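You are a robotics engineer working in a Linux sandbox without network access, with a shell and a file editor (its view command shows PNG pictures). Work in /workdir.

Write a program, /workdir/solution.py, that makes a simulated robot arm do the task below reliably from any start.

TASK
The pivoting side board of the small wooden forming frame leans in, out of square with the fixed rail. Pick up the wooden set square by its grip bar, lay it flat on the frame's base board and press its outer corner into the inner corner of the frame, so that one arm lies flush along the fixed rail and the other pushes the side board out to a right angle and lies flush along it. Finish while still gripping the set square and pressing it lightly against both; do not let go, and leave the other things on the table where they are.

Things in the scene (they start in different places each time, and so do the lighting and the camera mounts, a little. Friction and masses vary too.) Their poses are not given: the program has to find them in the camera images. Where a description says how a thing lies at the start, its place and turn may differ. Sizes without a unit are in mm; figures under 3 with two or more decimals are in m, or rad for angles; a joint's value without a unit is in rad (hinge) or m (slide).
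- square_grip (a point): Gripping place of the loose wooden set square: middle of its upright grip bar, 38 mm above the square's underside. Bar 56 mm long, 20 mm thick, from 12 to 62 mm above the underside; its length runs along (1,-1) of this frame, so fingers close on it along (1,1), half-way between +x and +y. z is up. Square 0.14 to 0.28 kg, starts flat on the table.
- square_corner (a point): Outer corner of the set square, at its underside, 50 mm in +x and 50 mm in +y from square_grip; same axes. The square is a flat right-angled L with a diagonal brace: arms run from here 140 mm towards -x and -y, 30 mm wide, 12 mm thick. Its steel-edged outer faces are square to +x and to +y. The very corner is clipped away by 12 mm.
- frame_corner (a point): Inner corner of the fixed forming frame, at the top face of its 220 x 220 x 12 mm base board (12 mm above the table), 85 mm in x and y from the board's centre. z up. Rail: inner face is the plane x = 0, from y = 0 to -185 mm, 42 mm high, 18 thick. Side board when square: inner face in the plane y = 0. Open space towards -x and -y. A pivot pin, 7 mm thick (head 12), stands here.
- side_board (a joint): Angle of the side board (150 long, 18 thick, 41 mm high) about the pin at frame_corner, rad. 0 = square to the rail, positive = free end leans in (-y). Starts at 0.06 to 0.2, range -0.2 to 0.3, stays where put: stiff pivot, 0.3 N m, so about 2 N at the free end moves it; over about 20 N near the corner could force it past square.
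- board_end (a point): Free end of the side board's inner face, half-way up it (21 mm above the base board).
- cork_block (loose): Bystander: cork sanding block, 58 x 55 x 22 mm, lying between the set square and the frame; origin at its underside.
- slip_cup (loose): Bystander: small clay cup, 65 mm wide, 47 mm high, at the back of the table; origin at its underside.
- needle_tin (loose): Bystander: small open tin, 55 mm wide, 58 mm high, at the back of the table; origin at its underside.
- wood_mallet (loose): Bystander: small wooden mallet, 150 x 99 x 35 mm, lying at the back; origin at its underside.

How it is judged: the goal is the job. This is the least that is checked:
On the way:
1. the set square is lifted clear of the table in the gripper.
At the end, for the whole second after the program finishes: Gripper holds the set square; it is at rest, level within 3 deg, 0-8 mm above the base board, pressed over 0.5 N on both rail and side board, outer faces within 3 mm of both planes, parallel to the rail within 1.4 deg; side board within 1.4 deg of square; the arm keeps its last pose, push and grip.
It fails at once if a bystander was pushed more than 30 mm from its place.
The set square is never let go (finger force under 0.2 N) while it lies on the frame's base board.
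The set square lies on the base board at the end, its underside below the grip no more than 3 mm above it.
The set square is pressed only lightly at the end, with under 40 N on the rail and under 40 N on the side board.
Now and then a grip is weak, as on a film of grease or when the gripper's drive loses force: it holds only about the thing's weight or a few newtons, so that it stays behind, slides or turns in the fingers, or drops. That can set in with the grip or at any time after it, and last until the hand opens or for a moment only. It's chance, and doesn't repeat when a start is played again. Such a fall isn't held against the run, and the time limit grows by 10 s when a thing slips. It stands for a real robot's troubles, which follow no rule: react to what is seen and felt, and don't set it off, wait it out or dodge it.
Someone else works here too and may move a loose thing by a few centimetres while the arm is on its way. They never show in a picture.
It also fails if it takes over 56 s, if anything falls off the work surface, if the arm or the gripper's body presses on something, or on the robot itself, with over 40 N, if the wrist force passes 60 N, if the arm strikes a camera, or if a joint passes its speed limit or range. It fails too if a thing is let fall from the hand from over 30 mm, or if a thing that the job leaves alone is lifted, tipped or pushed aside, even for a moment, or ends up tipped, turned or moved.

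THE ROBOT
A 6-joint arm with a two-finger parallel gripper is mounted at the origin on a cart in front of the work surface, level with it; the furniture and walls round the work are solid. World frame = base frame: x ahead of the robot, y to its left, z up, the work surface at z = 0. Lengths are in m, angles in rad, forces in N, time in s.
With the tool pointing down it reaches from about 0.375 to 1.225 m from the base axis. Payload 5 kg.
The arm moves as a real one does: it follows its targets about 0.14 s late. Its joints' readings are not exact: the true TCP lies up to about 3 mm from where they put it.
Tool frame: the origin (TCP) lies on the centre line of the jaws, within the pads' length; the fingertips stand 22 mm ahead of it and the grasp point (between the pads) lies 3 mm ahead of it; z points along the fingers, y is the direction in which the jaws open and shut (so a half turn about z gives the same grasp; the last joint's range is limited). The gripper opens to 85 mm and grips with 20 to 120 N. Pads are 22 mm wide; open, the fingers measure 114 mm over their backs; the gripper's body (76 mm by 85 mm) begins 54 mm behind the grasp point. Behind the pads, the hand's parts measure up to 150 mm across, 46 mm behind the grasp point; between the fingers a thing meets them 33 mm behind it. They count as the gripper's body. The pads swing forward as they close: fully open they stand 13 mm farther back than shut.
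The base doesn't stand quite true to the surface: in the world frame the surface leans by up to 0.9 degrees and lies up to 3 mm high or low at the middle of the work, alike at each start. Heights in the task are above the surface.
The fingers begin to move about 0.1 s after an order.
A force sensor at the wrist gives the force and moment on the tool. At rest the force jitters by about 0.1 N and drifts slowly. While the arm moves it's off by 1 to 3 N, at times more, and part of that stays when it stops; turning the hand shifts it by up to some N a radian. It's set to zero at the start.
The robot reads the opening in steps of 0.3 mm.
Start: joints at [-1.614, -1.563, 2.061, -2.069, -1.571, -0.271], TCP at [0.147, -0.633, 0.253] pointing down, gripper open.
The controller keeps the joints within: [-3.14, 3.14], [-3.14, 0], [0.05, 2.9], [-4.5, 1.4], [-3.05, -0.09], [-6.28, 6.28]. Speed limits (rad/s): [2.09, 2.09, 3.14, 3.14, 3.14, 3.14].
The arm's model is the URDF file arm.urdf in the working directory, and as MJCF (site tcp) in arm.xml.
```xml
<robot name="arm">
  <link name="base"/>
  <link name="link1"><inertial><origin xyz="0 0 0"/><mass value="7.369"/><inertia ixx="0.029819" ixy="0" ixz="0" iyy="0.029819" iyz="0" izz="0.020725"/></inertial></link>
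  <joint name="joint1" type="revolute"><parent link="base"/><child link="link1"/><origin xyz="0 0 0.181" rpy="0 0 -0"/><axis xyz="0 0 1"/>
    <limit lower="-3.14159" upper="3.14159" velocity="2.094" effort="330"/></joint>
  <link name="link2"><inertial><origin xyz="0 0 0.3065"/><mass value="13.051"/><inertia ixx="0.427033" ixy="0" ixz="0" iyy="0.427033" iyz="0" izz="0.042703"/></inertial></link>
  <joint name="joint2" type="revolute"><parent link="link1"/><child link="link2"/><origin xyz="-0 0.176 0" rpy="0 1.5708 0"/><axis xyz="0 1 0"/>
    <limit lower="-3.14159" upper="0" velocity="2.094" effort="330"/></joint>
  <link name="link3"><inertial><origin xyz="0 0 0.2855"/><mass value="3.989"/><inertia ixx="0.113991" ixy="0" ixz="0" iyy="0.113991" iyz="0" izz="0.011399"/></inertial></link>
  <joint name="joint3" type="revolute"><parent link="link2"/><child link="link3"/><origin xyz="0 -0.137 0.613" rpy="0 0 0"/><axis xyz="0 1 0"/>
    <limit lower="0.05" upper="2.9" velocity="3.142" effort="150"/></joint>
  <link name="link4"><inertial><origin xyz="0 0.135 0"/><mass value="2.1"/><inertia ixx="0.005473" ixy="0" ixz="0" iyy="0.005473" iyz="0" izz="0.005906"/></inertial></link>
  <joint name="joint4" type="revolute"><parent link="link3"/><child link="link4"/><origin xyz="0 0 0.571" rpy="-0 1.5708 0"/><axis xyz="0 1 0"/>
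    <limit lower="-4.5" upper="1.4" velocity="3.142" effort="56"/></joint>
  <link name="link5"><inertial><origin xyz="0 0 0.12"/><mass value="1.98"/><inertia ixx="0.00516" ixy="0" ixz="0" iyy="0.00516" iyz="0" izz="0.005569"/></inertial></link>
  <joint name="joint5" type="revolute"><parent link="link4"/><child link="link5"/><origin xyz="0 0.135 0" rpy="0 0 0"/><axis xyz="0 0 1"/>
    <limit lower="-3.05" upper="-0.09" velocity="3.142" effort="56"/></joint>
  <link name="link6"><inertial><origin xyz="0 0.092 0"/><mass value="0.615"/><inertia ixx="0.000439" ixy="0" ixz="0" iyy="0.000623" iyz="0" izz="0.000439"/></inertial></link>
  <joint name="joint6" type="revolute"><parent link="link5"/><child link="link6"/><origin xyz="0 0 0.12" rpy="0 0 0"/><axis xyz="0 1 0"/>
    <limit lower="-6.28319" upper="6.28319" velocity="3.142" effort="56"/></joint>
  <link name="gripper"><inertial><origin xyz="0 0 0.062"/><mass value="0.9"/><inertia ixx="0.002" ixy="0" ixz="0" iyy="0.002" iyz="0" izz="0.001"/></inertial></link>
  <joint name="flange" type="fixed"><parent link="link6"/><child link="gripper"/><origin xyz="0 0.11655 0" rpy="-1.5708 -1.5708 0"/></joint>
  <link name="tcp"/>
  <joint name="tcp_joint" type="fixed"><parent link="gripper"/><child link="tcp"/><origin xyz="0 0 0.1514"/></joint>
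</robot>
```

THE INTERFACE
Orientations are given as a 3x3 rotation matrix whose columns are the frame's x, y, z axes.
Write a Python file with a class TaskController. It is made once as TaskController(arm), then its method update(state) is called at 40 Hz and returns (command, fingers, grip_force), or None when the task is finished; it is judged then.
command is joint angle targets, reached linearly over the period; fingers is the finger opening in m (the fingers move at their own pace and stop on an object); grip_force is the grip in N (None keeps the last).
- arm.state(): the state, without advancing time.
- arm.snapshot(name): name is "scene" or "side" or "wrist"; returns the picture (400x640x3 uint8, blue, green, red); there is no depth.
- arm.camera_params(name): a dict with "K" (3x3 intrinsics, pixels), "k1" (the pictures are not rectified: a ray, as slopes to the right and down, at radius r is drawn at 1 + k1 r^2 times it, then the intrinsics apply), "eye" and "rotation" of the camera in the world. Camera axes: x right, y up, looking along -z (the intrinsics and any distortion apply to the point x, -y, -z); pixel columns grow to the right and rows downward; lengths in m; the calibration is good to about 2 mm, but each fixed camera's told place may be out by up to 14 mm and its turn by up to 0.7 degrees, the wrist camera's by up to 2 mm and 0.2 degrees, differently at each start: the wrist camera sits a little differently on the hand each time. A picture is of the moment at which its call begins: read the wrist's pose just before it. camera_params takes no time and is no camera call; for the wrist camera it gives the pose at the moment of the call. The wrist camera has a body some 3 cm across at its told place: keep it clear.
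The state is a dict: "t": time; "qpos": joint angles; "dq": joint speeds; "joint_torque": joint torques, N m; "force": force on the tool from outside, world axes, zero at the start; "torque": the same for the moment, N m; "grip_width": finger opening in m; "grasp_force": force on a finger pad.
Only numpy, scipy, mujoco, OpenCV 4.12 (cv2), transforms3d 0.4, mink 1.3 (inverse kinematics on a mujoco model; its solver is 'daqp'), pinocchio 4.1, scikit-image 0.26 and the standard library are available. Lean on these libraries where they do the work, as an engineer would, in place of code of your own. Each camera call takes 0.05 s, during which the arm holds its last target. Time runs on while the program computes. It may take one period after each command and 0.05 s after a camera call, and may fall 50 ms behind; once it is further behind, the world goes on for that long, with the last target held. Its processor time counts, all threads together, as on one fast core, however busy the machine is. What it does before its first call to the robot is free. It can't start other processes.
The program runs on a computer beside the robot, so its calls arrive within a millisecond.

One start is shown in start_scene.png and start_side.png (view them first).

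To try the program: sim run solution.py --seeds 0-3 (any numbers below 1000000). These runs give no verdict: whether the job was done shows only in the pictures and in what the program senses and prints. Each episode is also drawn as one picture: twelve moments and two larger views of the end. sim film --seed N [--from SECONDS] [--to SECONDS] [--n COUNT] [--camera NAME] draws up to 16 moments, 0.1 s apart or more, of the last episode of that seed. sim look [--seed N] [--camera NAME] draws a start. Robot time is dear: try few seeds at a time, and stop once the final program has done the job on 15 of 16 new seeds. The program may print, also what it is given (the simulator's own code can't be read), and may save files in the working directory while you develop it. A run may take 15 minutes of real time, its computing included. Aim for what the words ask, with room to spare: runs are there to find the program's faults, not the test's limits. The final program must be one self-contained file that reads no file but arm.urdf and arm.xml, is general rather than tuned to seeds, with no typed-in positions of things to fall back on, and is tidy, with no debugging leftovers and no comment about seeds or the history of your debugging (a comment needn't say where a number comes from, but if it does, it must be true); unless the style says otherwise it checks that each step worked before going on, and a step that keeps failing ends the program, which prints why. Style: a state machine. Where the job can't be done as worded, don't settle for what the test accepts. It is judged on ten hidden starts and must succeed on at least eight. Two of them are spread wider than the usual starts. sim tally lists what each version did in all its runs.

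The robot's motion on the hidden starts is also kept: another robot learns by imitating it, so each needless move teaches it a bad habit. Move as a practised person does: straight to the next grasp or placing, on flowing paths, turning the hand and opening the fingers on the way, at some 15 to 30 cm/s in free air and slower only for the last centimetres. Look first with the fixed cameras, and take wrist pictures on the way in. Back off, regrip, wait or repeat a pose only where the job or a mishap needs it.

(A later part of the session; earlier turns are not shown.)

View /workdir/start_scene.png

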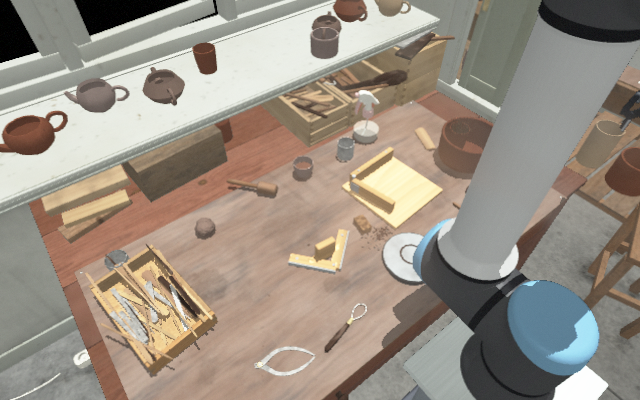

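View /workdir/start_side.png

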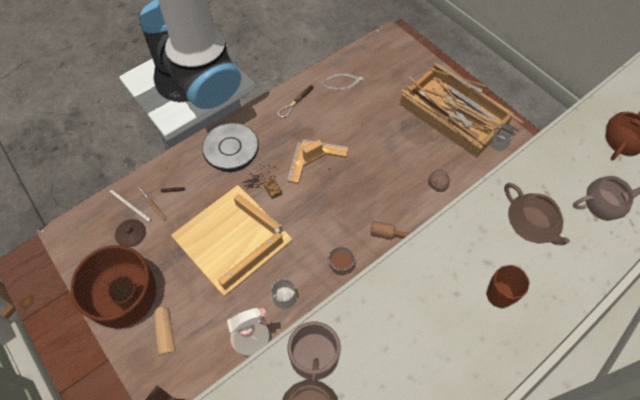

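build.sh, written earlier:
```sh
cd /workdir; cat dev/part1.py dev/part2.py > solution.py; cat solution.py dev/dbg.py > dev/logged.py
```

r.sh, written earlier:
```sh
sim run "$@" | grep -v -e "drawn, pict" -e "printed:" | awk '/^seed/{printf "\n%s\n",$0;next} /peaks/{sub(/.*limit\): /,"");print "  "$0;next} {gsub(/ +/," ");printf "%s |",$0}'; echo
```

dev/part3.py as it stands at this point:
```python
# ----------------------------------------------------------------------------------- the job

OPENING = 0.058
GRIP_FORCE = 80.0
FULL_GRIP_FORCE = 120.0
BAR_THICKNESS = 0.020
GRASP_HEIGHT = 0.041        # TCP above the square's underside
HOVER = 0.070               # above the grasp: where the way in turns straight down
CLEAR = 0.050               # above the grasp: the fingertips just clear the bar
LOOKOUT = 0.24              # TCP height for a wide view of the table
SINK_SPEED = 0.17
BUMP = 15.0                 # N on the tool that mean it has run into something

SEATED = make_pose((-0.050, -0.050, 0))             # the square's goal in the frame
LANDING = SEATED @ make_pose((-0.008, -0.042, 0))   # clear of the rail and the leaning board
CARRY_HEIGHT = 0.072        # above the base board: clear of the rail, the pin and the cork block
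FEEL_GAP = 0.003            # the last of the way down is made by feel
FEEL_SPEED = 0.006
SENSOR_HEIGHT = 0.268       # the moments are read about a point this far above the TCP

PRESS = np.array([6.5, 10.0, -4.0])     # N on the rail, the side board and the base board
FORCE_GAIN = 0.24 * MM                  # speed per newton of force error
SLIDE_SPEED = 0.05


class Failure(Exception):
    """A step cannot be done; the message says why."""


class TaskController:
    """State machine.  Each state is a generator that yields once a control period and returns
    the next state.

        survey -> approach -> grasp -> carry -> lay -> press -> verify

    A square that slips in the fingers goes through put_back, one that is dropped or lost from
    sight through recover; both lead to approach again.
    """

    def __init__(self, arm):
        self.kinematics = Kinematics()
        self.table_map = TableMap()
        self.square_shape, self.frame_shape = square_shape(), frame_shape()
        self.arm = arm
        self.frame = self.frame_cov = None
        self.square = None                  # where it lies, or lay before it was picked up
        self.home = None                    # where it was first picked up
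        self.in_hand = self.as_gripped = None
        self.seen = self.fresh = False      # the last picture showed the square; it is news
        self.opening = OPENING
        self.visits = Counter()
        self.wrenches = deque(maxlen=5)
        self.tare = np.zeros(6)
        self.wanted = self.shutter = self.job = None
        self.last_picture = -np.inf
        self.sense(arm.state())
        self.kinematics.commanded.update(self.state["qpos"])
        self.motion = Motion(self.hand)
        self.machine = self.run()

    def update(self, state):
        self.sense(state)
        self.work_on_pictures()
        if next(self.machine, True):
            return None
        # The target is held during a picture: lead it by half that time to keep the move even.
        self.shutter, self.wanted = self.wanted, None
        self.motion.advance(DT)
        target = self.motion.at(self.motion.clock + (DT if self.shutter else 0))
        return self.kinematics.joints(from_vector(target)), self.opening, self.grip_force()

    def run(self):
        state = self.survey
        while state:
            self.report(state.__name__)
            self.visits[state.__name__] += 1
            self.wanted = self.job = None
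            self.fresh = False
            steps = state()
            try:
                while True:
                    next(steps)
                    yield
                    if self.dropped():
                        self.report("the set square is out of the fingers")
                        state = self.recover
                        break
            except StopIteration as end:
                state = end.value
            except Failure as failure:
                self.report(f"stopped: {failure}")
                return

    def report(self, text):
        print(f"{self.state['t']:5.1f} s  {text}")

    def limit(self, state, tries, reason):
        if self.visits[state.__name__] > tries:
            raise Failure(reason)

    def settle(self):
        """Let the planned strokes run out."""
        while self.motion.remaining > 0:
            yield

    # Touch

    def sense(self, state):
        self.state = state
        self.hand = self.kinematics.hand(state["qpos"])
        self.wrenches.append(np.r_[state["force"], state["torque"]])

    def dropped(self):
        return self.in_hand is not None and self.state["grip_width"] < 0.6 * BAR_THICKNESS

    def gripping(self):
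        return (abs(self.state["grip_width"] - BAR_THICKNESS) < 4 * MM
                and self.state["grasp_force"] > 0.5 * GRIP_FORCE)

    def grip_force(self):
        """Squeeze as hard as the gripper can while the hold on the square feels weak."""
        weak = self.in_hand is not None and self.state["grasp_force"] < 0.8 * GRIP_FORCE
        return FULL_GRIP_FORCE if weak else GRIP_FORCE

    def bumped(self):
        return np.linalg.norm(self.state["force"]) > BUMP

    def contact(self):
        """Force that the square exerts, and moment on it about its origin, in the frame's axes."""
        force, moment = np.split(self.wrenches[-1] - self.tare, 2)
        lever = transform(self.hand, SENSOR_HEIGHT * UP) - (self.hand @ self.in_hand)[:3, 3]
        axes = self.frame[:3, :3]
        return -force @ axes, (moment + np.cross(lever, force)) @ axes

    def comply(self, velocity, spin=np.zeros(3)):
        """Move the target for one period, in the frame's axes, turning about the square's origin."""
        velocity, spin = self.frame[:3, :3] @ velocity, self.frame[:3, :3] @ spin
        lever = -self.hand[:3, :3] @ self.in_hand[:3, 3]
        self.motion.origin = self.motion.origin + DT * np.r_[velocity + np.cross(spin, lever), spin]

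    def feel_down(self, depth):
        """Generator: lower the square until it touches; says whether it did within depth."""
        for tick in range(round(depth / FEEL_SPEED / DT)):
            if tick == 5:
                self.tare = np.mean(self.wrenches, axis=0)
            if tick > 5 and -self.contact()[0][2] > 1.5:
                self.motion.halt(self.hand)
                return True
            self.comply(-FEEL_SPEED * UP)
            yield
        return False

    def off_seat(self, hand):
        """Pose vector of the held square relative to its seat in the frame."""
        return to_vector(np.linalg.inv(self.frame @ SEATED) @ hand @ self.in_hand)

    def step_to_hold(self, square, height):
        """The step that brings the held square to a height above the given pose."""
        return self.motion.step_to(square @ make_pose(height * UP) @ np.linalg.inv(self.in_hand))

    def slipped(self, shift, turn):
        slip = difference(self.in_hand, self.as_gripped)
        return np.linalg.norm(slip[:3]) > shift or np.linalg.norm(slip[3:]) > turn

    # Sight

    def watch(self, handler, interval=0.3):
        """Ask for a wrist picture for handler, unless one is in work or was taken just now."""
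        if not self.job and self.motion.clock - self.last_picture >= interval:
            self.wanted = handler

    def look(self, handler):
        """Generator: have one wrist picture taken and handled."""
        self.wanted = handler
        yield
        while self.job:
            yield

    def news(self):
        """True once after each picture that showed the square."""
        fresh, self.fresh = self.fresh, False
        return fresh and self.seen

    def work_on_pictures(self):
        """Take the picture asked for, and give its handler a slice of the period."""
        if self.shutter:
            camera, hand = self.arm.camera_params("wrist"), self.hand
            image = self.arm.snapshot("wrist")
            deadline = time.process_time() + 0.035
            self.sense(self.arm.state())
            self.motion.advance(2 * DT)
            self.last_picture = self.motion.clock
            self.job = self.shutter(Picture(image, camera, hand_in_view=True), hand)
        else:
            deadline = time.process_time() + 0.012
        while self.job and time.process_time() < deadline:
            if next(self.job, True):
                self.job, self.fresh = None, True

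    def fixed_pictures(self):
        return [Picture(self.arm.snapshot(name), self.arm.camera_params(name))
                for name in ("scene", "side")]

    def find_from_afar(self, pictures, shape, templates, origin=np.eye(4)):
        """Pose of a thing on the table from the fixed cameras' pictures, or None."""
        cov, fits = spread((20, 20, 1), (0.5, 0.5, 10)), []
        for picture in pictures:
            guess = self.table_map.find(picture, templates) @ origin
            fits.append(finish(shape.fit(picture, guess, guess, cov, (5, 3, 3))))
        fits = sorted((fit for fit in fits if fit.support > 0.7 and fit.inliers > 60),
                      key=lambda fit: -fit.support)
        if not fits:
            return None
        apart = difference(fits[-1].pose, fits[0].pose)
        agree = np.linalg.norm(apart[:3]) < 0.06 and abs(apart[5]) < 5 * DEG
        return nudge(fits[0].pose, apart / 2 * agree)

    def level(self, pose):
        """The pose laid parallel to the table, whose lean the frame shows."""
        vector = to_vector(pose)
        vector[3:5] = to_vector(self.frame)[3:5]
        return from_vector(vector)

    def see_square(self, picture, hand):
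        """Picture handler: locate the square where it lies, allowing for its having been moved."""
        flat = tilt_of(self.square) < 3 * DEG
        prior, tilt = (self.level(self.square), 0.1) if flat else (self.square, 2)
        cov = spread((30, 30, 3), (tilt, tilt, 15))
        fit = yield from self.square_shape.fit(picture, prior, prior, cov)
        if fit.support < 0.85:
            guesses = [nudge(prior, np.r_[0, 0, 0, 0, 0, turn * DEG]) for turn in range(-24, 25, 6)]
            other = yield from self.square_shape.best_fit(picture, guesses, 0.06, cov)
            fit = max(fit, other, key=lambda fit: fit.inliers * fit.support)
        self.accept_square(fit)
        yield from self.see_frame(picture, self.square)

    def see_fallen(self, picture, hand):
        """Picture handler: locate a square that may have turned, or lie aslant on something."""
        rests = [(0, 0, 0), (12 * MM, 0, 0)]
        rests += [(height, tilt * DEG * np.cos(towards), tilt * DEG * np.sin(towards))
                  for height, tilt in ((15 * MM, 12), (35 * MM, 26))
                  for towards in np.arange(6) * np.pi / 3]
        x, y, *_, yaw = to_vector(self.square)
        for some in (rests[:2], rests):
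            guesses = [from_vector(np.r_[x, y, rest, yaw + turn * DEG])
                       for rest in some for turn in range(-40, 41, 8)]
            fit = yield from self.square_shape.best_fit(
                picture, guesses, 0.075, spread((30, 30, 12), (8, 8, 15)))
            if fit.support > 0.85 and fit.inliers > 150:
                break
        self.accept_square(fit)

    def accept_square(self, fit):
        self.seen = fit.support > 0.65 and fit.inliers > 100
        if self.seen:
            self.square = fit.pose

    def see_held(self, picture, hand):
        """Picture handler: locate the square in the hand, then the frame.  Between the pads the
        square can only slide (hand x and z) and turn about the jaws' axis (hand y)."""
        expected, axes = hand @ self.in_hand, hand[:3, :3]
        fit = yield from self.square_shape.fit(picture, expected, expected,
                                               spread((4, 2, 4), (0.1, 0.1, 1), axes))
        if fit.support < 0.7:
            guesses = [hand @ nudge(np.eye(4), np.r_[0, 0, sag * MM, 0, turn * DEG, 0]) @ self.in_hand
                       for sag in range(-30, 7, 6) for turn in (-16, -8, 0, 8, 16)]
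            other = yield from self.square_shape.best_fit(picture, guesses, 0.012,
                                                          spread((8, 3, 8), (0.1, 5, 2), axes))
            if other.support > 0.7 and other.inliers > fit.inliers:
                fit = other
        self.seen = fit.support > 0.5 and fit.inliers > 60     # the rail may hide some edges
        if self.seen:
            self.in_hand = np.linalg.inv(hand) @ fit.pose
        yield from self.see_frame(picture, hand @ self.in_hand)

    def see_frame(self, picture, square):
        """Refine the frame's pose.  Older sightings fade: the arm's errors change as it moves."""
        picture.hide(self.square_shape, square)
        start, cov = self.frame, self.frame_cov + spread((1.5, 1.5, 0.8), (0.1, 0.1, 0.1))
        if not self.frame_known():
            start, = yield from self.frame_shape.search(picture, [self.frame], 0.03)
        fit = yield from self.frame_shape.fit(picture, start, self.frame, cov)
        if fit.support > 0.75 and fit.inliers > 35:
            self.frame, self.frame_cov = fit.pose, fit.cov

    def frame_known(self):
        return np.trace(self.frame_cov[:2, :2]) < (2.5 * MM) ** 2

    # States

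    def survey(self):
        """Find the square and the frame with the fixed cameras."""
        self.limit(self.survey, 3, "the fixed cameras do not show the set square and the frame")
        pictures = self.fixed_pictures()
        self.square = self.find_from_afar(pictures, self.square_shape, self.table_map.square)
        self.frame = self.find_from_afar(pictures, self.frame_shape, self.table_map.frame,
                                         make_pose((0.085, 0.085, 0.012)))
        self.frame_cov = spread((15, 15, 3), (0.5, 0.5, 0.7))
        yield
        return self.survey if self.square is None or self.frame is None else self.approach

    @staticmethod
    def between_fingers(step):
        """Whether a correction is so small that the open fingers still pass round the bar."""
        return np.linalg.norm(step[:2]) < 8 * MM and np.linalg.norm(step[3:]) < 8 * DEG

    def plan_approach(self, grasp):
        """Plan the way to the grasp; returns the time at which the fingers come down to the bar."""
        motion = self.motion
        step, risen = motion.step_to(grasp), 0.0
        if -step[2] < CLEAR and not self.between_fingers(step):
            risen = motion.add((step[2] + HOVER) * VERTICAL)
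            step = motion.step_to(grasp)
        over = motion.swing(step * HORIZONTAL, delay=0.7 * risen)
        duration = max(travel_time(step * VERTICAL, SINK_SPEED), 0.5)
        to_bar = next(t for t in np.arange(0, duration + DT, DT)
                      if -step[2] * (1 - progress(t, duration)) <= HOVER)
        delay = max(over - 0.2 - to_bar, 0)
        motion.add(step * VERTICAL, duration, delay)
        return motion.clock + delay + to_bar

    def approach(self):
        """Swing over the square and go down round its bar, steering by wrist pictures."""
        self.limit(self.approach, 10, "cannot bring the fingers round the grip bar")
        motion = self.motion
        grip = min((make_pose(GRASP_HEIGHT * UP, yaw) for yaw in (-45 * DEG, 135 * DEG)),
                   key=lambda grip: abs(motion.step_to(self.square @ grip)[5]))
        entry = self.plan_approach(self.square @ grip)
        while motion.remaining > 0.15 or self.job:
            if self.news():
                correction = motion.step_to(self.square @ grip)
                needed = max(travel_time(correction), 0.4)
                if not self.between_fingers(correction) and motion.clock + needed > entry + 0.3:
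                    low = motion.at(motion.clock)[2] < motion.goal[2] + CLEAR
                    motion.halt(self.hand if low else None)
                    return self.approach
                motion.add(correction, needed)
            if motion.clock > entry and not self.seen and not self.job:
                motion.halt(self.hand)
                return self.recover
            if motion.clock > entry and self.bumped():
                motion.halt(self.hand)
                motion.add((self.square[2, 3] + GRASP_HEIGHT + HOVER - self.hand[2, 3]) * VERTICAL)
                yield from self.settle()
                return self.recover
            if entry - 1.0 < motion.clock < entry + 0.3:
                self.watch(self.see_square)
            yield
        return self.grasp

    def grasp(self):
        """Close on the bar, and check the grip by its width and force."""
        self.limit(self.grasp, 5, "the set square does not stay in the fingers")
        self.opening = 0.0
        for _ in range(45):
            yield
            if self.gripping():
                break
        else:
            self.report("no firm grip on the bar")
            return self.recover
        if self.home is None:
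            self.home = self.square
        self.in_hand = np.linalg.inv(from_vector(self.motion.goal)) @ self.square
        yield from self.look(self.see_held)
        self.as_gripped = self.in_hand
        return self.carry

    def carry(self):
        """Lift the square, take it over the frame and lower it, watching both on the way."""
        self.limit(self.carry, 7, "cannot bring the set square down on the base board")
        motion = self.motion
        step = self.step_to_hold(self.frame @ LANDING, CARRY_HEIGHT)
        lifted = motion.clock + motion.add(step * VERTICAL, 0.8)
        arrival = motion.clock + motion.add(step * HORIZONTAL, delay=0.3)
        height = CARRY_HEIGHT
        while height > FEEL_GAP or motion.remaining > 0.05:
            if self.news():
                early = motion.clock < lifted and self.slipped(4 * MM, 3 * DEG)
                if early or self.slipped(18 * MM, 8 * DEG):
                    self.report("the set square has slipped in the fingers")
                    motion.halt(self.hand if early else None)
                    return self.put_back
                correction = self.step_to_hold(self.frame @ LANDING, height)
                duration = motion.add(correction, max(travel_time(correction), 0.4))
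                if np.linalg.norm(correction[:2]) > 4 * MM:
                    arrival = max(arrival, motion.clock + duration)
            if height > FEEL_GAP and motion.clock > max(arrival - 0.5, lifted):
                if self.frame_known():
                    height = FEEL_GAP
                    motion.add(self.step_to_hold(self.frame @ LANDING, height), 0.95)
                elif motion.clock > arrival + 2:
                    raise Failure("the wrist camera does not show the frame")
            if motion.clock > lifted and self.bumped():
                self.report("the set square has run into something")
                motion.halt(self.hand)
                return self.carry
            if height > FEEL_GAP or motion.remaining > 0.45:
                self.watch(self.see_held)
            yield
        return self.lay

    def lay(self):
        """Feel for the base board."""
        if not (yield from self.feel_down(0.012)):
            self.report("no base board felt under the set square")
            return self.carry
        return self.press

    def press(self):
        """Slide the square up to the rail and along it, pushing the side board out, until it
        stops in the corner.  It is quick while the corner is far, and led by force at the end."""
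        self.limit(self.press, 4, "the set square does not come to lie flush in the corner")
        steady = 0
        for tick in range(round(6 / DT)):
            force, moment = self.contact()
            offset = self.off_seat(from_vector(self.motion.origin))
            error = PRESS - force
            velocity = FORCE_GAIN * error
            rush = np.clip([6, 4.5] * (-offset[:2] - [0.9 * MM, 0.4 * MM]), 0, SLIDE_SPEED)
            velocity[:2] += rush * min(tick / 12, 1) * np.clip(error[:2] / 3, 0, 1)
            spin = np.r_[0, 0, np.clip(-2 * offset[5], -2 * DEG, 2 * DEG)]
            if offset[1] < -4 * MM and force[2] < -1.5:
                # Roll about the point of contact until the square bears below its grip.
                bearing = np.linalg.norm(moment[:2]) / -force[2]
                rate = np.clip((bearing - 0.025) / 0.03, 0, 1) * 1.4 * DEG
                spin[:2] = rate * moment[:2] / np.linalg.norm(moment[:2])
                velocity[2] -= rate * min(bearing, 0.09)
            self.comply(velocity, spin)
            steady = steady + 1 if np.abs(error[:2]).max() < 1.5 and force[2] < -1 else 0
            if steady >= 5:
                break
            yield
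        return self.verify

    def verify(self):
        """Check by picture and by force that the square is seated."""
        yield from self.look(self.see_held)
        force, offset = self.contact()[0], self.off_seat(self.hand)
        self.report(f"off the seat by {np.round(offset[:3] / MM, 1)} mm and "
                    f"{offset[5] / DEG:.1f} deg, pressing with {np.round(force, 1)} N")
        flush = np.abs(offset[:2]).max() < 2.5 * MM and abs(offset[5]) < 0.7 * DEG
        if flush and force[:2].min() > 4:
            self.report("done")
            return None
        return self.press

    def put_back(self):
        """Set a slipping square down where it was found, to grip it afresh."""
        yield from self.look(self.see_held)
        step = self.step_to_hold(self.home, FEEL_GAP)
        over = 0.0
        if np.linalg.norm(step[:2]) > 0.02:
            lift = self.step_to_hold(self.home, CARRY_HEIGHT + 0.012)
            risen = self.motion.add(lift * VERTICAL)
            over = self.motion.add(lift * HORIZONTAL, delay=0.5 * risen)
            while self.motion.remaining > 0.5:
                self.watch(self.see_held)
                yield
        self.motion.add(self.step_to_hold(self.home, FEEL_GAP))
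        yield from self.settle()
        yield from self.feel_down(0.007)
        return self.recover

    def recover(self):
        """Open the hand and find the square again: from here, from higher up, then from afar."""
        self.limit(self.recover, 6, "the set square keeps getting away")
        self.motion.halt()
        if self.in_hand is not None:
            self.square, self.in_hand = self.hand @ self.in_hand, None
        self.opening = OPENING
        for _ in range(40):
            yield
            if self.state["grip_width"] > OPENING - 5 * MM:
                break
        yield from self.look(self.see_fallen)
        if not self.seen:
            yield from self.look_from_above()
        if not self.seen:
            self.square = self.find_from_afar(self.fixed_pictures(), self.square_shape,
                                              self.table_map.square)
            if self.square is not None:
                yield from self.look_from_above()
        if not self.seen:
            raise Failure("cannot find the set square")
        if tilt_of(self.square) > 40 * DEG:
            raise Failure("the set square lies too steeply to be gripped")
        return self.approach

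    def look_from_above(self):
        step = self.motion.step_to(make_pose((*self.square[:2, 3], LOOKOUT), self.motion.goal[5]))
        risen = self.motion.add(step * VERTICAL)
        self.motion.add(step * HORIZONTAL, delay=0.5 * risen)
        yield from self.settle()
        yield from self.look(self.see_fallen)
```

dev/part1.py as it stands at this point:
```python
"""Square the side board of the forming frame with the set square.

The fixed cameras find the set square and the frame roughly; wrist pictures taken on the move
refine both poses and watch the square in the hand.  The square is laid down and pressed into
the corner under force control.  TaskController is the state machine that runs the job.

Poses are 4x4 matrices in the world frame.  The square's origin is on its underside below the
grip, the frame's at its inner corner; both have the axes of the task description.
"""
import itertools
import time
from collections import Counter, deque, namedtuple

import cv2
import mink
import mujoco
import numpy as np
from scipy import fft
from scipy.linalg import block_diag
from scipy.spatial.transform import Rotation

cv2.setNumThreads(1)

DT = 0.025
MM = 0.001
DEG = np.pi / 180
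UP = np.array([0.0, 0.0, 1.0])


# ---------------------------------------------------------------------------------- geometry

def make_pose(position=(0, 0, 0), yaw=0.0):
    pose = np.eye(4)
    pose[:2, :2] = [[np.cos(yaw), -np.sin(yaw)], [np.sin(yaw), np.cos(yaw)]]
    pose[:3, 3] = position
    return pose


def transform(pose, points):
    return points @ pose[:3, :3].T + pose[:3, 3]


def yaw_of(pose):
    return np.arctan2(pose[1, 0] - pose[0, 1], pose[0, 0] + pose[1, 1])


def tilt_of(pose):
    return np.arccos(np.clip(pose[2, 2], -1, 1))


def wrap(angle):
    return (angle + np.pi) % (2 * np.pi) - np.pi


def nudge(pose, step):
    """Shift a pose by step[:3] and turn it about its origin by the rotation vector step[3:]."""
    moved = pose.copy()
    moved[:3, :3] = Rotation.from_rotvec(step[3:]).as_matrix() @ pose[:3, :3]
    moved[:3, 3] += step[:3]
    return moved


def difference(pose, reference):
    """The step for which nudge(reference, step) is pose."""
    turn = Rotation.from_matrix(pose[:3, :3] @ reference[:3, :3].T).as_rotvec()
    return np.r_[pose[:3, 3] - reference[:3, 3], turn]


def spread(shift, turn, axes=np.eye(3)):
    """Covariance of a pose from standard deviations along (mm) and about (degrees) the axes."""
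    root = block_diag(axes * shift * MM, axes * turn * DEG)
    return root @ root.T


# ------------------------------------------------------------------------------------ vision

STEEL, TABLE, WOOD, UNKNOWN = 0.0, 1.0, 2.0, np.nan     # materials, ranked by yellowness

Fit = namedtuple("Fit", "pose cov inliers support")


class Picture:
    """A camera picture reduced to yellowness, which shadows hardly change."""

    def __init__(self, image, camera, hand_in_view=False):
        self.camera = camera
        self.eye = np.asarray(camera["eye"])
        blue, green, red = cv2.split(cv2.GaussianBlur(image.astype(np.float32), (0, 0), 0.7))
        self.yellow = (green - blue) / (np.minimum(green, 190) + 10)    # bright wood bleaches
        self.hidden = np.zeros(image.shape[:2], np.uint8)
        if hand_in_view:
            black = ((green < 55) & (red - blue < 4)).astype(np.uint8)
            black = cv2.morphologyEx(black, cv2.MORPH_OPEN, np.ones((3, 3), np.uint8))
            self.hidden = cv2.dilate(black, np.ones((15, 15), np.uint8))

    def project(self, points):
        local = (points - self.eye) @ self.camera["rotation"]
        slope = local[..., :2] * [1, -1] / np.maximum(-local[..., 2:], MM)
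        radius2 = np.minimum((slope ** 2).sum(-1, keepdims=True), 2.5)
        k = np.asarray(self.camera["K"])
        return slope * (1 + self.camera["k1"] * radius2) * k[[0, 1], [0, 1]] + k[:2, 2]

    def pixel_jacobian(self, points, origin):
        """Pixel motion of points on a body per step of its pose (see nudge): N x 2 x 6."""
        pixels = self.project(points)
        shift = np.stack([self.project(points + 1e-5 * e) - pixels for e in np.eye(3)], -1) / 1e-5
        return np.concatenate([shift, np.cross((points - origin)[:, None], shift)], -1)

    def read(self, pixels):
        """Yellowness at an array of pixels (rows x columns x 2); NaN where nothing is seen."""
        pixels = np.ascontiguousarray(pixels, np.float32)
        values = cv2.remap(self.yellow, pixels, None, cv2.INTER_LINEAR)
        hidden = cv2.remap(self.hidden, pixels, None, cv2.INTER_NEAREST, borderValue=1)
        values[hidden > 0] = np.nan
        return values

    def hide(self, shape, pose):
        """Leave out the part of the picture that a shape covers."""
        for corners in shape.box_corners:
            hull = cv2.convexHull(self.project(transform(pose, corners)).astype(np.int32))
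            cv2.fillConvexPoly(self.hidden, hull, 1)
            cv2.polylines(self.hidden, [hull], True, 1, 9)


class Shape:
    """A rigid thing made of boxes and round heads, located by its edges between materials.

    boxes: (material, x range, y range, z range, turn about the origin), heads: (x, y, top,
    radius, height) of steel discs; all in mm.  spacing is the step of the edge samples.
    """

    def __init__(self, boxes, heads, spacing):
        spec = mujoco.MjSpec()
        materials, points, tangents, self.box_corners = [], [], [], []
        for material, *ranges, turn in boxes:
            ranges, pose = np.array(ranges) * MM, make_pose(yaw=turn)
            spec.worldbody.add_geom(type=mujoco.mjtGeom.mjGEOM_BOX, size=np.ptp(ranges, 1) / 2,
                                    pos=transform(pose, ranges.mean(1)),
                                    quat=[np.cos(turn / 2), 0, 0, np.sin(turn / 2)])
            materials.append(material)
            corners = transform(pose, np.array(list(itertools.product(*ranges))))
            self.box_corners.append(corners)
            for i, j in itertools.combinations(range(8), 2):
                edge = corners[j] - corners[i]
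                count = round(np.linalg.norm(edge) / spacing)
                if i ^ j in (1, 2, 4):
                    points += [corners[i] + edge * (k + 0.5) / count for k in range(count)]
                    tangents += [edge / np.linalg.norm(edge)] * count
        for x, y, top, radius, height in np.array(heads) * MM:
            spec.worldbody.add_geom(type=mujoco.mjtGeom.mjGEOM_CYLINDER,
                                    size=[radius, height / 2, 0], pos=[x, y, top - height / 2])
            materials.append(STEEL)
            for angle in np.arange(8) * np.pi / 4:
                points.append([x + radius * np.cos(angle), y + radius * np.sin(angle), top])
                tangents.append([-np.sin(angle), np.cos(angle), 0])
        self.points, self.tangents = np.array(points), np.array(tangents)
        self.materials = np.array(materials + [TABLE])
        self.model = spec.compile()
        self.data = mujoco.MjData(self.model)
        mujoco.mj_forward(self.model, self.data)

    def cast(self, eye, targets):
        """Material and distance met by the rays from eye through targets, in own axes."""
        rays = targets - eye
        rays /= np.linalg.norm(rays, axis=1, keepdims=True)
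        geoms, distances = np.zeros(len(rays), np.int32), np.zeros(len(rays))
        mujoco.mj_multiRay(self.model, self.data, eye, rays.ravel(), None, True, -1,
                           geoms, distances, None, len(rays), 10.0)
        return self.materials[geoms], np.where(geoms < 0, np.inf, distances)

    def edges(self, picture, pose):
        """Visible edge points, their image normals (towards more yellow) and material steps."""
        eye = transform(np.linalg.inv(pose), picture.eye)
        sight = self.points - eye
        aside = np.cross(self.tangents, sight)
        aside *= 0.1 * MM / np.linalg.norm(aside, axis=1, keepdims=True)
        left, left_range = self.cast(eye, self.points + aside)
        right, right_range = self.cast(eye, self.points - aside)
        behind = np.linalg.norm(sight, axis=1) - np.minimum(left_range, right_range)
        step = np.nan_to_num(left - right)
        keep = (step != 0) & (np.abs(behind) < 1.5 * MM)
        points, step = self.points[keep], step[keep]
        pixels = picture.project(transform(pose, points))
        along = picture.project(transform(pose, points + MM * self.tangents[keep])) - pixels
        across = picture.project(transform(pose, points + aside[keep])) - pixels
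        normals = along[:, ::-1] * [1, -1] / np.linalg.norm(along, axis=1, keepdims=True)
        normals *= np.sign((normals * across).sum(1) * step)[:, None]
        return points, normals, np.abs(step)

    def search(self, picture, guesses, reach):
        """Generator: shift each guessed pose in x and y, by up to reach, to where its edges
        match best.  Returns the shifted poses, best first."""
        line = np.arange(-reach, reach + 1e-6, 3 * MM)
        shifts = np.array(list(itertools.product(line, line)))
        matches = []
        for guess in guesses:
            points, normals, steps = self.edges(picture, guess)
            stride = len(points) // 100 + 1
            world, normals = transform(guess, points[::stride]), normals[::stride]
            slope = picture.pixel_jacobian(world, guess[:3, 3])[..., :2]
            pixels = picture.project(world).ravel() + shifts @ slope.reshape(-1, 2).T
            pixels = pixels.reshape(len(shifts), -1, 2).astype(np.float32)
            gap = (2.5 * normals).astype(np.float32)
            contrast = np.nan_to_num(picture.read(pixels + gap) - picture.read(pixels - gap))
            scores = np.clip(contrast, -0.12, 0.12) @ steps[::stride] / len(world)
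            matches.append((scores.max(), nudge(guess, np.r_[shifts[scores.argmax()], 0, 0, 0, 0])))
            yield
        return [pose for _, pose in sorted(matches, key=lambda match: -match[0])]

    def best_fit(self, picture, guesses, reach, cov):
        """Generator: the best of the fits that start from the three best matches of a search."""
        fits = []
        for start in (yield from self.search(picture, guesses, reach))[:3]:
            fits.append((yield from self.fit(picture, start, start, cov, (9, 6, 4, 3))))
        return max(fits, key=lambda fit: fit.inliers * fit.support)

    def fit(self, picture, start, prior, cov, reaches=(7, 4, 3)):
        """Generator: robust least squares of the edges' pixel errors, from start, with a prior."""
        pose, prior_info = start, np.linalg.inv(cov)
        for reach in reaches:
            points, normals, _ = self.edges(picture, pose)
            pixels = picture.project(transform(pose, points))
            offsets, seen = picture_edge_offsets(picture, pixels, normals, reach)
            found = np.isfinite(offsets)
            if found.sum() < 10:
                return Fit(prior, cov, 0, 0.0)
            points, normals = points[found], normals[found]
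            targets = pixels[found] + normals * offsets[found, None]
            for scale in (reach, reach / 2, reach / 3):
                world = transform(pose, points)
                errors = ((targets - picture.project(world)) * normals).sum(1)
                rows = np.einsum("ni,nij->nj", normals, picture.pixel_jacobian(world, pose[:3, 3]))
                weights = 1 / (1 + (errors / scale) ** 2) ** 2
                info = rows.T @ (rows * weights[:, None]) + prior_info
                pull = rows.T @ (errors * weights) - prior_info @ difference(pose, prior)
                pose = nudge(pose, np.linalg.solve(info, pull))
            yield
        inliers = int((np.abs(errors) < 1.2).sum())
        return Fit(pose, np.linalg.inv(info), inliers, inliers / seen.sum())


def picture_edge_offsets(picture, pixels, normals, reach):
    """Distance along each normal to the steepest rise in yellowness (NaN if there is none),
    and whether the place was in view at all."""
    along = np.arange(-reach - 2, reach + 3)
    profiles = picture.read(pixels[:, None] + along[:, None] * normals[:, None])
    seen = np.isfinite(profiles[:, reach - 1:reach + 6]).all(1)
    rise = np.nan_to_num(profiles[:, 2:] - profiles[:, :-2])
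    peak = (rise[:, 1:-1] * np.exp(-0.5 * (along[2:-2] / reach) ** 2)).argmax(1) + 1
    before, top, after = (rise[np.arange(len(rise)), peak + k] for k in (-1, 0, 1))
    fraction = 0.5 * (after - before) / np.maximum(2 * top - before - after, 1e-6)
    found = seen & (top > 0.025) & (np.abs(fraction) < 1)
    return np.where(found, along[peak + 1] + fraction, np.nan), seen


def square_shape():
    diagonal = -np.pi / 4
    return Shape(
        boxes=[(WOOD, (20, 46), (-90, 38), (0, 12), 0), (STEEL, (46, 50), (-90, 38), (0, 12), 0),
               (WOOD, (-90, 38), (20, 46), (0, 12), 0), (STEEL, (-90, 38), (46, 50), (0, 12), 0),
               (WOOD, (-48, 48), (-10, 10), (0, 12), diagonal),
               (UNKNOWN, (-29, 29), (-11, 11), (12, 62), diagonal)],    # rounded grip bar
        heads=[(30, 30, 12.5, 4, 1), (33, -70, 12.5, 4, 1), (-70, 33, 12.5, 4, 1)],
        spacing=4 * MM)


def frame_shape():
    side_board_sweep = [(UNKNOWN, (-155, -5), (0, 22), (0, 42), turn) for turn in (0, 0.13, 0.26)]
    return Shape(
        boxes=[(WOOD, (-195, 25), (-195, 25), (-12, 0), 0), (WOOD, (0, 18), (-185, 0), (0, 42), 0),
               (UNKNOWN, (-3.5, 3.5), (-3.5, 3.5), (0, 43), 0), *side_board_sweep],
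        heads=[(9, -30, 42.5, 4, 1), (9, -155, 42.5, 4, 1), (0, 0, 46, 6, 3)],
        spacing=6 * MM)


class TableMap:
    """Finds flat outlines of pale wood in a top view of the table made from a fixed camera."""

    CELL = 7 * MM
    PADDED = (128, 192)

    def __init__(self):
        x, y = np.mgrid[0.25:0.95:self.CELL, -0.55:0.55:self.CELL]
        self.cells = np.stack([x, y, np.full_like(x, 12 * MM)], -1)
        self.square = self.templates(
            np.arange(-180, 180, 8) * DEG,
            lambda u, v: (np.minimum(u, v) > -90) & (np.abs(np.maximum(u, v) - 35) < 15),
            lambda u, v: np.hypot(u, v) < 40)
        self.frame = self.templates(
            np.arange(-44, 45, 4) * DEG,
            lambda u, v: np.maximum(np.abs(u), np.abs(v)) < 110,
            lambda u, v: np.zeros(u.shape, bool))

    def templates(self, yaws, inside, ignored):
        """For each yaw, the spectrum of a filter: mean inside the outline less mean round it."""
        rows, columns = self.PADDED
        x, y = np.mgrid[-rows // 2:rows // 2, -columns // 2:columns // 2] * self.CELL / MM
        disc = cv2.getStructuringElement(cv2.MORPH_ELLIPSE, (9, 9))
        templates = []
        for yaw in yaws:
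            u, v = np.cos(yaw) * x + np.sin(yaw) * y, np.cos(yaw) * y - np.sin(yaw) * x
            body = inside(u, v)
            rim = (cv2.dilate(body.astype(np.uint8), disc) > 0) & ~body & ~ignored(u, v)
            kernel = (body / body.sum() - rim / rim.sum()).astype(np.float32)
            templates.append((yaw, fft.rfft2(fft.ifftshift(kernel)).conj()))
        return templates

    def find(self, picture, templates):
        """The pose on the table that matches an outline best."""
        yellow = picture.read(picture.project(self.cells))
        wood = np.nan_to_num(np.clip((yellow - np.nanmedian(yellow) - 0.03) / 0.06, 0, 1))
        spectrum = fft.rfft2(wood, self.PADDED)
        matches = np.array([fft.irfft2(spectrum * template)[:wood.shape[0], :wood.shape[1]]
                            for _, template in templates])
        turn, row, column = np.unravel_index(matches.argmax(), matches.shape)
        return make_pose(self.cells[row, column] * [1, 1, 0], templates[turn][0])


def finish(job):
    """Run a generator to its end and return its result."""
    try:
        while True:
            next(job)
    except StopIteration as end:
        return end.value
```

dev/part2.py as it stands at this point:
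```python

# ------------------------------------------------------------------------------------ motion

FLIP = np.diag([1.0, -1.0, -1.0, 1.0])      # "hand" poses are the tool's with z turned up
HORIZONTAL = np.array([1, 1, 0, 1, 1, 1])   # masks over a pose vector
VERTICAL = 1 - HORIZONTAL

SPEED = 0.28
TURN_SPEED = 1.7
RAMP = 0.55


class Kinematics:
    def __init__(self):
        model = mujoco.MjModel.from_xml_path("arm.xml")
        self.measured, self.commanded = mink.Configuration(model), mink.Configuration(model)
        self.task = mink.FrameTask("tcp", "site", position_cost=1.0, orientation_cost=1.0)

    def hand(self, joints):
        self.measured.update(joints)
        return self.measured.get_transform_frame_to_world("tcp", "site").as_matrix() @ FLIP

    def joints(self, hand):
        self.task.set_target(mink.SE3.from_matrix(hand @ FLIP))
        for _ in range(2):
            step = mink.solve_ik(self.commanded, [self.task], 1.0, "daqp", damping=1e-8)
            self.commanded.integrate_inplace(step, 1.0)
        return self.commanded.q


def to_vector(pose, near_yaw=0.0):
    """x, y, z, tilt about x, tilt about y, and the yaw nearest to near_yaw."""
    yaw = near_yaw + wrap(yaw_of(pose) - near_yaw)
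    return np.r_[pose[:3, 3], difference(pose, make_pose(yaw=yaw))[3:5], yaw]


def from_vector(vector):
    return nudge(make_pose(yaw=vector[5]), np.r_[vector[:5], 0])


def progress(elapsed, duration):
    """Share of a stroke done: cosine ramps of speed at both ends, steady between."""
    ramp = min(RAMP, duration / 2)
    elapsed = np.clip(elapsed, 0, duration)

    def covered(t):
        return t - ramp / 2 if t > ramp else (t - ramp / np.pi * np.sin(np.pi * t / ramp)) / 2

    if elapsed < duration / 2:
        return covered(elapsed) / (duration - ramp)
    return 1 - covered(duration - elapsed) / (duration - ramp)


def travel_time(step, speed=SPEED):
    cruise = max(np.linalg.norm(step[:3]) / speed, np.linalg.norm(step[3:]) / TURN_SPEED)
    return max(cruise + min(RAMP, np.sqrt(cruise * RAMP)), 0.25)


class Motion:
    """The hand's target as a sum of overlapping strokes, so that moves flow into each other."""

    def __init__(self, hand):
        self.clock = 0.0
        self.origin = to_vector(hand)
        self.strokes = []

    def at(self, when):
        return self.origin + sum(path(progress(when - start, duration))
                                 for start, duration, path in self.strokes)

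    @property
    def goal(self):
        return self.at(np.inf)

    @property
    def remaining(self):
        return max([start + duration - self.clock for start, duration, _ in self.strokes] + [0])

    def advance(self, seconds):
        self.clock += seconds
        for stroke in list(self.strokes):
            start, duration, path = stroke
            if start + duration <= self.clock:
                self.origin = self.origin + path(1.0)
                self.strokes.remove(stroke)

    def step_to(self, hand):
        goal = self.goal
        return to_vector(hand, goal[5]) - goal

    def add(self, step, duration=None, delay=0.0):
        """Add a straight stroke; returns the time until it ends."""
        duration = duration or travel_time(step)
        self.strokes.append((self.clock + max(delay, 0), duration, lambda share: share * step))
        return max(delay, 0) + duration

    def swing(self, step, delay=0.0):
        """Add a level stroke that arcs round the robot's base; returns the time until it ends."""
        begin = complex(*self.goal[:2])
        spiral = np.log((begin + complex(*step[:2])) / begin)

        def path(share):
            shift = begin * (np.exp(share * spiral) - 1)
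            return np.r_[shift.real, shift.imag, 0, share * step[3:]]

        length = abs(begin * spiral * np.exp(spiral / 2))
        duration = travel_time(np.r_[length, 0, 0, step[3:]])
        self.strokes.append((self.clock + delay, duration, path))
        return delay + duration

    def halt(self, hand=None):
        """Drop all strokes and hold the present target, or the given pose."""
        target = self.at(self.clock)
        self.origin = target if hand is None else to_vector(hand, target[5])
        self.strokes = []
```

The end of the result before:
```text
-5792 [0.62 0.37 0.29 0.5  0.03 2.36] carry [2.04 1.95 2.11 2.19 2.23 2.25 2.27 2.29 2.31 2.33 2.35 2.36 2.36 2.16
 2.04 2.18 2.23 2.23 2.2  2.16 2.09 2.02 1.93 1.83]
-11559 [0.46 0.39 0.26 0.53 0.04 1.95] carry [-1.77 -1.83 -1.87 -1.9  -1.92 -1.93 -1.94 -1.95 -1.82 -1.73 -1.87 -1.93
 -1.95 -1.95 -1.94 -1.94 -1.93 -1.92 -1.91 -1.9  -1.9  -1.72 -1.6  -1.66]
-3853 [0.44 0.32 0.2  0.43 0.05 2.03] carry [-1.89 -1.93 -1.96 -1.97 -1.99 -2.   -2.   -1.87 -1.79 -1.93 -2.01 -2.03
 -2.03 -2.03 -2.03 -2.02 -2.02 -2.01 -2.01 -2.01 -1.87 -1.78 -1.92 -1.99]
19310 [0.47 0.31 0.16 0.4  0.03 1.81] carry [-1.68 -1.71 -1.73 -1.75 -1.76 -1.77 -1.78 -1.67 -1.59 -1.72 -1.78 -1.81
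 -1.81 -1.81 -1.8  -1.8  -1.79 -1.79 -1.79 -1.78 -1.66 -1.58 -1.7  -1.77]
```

```bash
cd /workdir; python3 - <<'E'
s=open('dev/part3.py').read()
def rep(a,b):
    global s
    assert s.count(a)==1,(a,s.count(a)); s=s.replace(a,b)
rep("(-0.008, -0.042, 0)","(-0.008, -0.046, 0)")
rep("np.array([6.5, 10.0, -4.0])","np.array([7.0, 10.0, -4.0])")
rep("np.clip([6, 4.5] * (-offset[:2] - [0.9 * MM, 0.4 * MM]), 0, SLIDE_SPEED)","np.clip(4.5 * (-offset[:2] - [1.2 * MM, 0.5 * MM]), 0, SLIDE_SPEED)")
rep("            error = PRESS - force\n","            error = self.press_force() - force\n")
rep('''    def bumped(self):''','''    def press_force(self):
        """Firmer on the side board at each new try; gentler if it would prise a weak grip open."""
        force = PRESS + [0, 2 * (self.visits["press"] - 1), 0]
        return force * np.clip(self.state["grasp_force"] / np.linalg.norm(force[:2]), 0.55, 1)

    def bumped(self):''')
rep('''        """Feel for the base board."""
''','''        """Feel for the base board, taking a last close look at the frame."""
        self.watch(self.see_held, interval=0)
''')
rep('''        flush = np.abs(offset[:2]).max() < 2.5 * MM and abs(offset[5]) < 0.7 * DEG
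        if flush and force[:2].min() > 4:''','''        flush = np.abs(offset[:2]).max() < 1.8 * MM and abs(offset[5]) < 0.7 * DEG
        if flush and np.all(force[:2] > 0.6 * self.press_force()[:2]):''')
rep("np.abs(error[:2]).max() < 1.5 and force[2] < -1 ","np.abs(error[:2]).max() < 1.3 and force[2] < -0.5 ")
rep('''        height = CARRY_HEIGHT
        while height > FEEL_GAP or motion.remaining > 0.05:
            if self.news():
                early = motion.clock < lifted and self.slipped(4 * MM, 3 * DEG)
                if early or self.slipped(18 * MM, 8 * DEG):
                    self.report("the set square has slipped in the fingers")
                    motion.halt(self.hand if early else None)
                    return self.put_back
                correction''','''        height = CARRY_HEIGHT
        while height > FEEL_GAP or motion.remaining > 0.05:
            if self.must_regrip():
                self.report("the grip on the set square is failing")
                motion.halt(self.hand if motion.clock < lifted else None)
                return self.put_back
            if self.news():
                correction''')
rep('''    # Sight
''','''    def must_regrip(self):
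        """Any weakness counts while the square's place on the table is the nearer one to go to;
        after that only a slip that leaves too little hold to finish with."""
        to_home, to_frame = (np.linalg.norm((place - self.hand)[:2, 3])
                             for place in (self.home, self.frame @ LANDING))
        if to_home < to_frame:
            return not self.gripping() or self.slipped(5 * MM, 3 * DEG)
        return self.slipped(22 * MM, 10 * DEG)

    # Sight
''')
a=s.index("        yield from self.look(self.see_held)\n        step = self.step_to_hold(self.home"); b=s.index("    def recover(")
s=s[:a]+'''        motion = self.motion
        yield from self.look(self.see_held)
        if np.linalg.norm(self.step_to_hold(self.home, 0)[:2]) > 0.015:
            step = self.step_to_hold(self.home, CARRY_HEIGHT + 0.012)
            risen = motion.add(step * VERTICAL)
            motion.add(step * HORIZONTAL, delay=0.5 * risen)
            while motion.remaining > 0.3:
                if self.news():
                    motion.add(self.step_to_hold(self.home, CARRY_HEIGHT + 0.012), 0.3)
                self.watch(self.see_held)
                yield
        if self.step_to_hold(self.home, 0)[2] < -2 * MM:
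            motion.add(self.step_to_hold(self.home, FEEL_GAP))
            while motion.remaining > 0 or self.job:
                if self.news():
                    motion.add(self.step_to_hold(self.home, FEEL_GAP), 0.3)
                if motion.remaining > 0.4:
                    self.watch(self.see_held)
                yield
            yield from self.feel_down(2 * FEEL_GAP)
        return self.recover

'''+s[b:]
rep('''        x, y, *_, yaw = to_vector(self.square)
        for some in (rests[:2], rests):
            guesses = [from_vector(np.r_[x, y, rest, yaw + turn * DEG])
                       for rest in some for turn in range(-40, 41, 8)]
            fit = yield from self.square_shape.best_fit(
                picture, guesses, 0.075, spread((30, 30, 12), (8, 8, 15)))
            if fit.support > 0.85 and fit.inliers > 150:
                break
''','''        x, y, *_, yaw = to_vector(self.square)
        cov = spread((30, 30, 12), (8, 8, 15))
        start = make_pose((x, y, 0), yaw)
        fit = yield from self.square_shape.fit(picture, start, start, cov)
        for some in (rests[:2], rests[2:]):
            if fit.support > 0.8 and fit.inliers > 140:
                break
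            guesses = [from_vector(np.r_[x, y, rest, yaw + turn * DEG])
                       for rest in some for turn in range(-40, 41, 8)]
            other = yield from self.square_shape.best_fit(picture, guesses, 0.075, cov)
            fit = max(fit, other, key=merit)
''')
rep("fit = max(fit, other, key=lambda fit: fit.inliers * fit.support)","fit = max(fit, other, key=merit)")
rep("OPENING - 5 * MM","OPENING - 15 * MM")
open('dev/part3.py','w').write(s)
s=open('dev/part1.py').read()
rep("key=lambda fit: fit.inliers * fit.support","key=merit")
rep('''Fit = namedtuple("Fit", "pose cov inliers support")
''','''Fit = namedtuple("Fit", "pose cov inliers support")     # support: inliers per edge point in view


def merit(fit):
    return fit.inliers * fit.support
''')
open('dev/part1.py','w').write(s)
s=open('dev/part2.py').read()
rep("TURN_SPEED = 1.7","TURN_SPEED = 1.6")
open('dev/part2.py','w').write(s)
E
cat > dev/inject.py <<'E'

_Logged=TaskController
class TaskController(_Logged):
    _t0=None
    def update(s,st):
        r=super().update(st)
        if r is None: return r
        if s._name=='carry' and s._t0 is None:
            a,b=(np.linalg.norm((p-s.hand)[:2,3]) for p in (s.home,s.frame@LANDING))
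            if a/(a+b)>FRAC: s._t0=st['t']; print('INJECT',round(st['t'],2))
        if s._t0 is not None and st['t']<s._t0+HOLD: return r[0],WIDE,r[2]
        return r
E
cat >> dev/build.sh <<'E'
mk(){ (cat dev/logged.py dev/inject.py; echo "FRAC=$2; HOLD=$3; WIDE=$4") > dev/$1.py; }
mk dropA 0.15 0.25 0.03; mk dropB 0.48 0.25 0.03; mk dropC 0.9 0.25 0.03; mk dropD 0.7 0.25 0.03; mk slide 0.25 0.05 0.022
E
sh dev/build.sh; sh dev/r.sh dev/dropA.py --seeds 11;  sh dev/r.sh dev/dropB.py --seeds 4,5; sh dev/r.sh dev/dropC.py --seeds 8
```

```text

seed 11: ran (14.43 s, 0.06 s of it while the program computed)
  {'wrist_N': 12.0, 'joint_speed': 0.4}
 0.0 s survey | 0.1 s approach | 3.0 s grasp | 3.5 s carry | INJECT 4.42 | 4.5 s the grip on the set square is failing | 4.5 s put_back | 4.9 s the set square is out of the fingers | 4.9 s recover | 5.7 s approach | 6.8 s grasp | 7.2 s carry | 9.7 s lay | 10.1 s press | 13.0 s verify | 13.1 s off the seat by [-0.3 -0. 0.6] mm and 0.0 deg, pressing with [ 6. 9.3 -4.9] N | 13.1 s done | log -9678 min grip 77.7 max press [6.2 9. 7.9] |1 run |

seed 4: ran (16.17 s, 0.15 s of it while the program computed)
  {'wrist_N': 20.97, 'joint_speed': 0.3}
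 0.0 s survey | 0.2 s approach | 3.4 s grasp | 3.8 s carry | INJECT 5.28 | 5.8 s the set square is out of the fingers | 5.8 s recover | 6.6 s approach | 7.8 s grasp | 8.2 s carry | 10.0 s lay | 10.5 s press | 14.6 s verify | 14.8 s off the seat by [-1.3 1.1 -1.1] mm and -0.0 deg, pressing with [ 6.8 9. -4.4] N | 14.8 s done | log 15023 min grip 0.0 max press [7.2 8.8 5.3] |
seed 5: ran (21.19 s, 0.07 s of it while the program computed)
  {'wrist_N': 11.14, 'joint_speed': 0.36}
 0.0 s survey | 0.1 s approach | 4.8 s grasp | 5.2 s carry | 6.1 s the grip on the set square is failing | 6.1 s put_back | 7.9 s recover | 10.8 s approach | 11.2 s grasp | 11.7 s carry | INJECT 13.1 | 13.6 s the set square is out of the fingers | 13.6 s recover | 19.7 s stopped: cannot find the set square | log 15222 min grip 0.0 max press [0 0 0] |2 run |

seed 8: stopped at 6.17 s: the force at the wrist passed 60 N (6.17 s)
  {'wrist_N': 75.84, 'joint_speed': 0.77}; upsets: ['square was moved 16 mm at 2.4 s']
 0.0 s survey | 0.1 s approach | 2.6 s approach | 3.4 s grasp | 3.9 s carry | INJECT 5.7 | 6.2 s the set square has run into something | 6.2 s carry |1 run |
```

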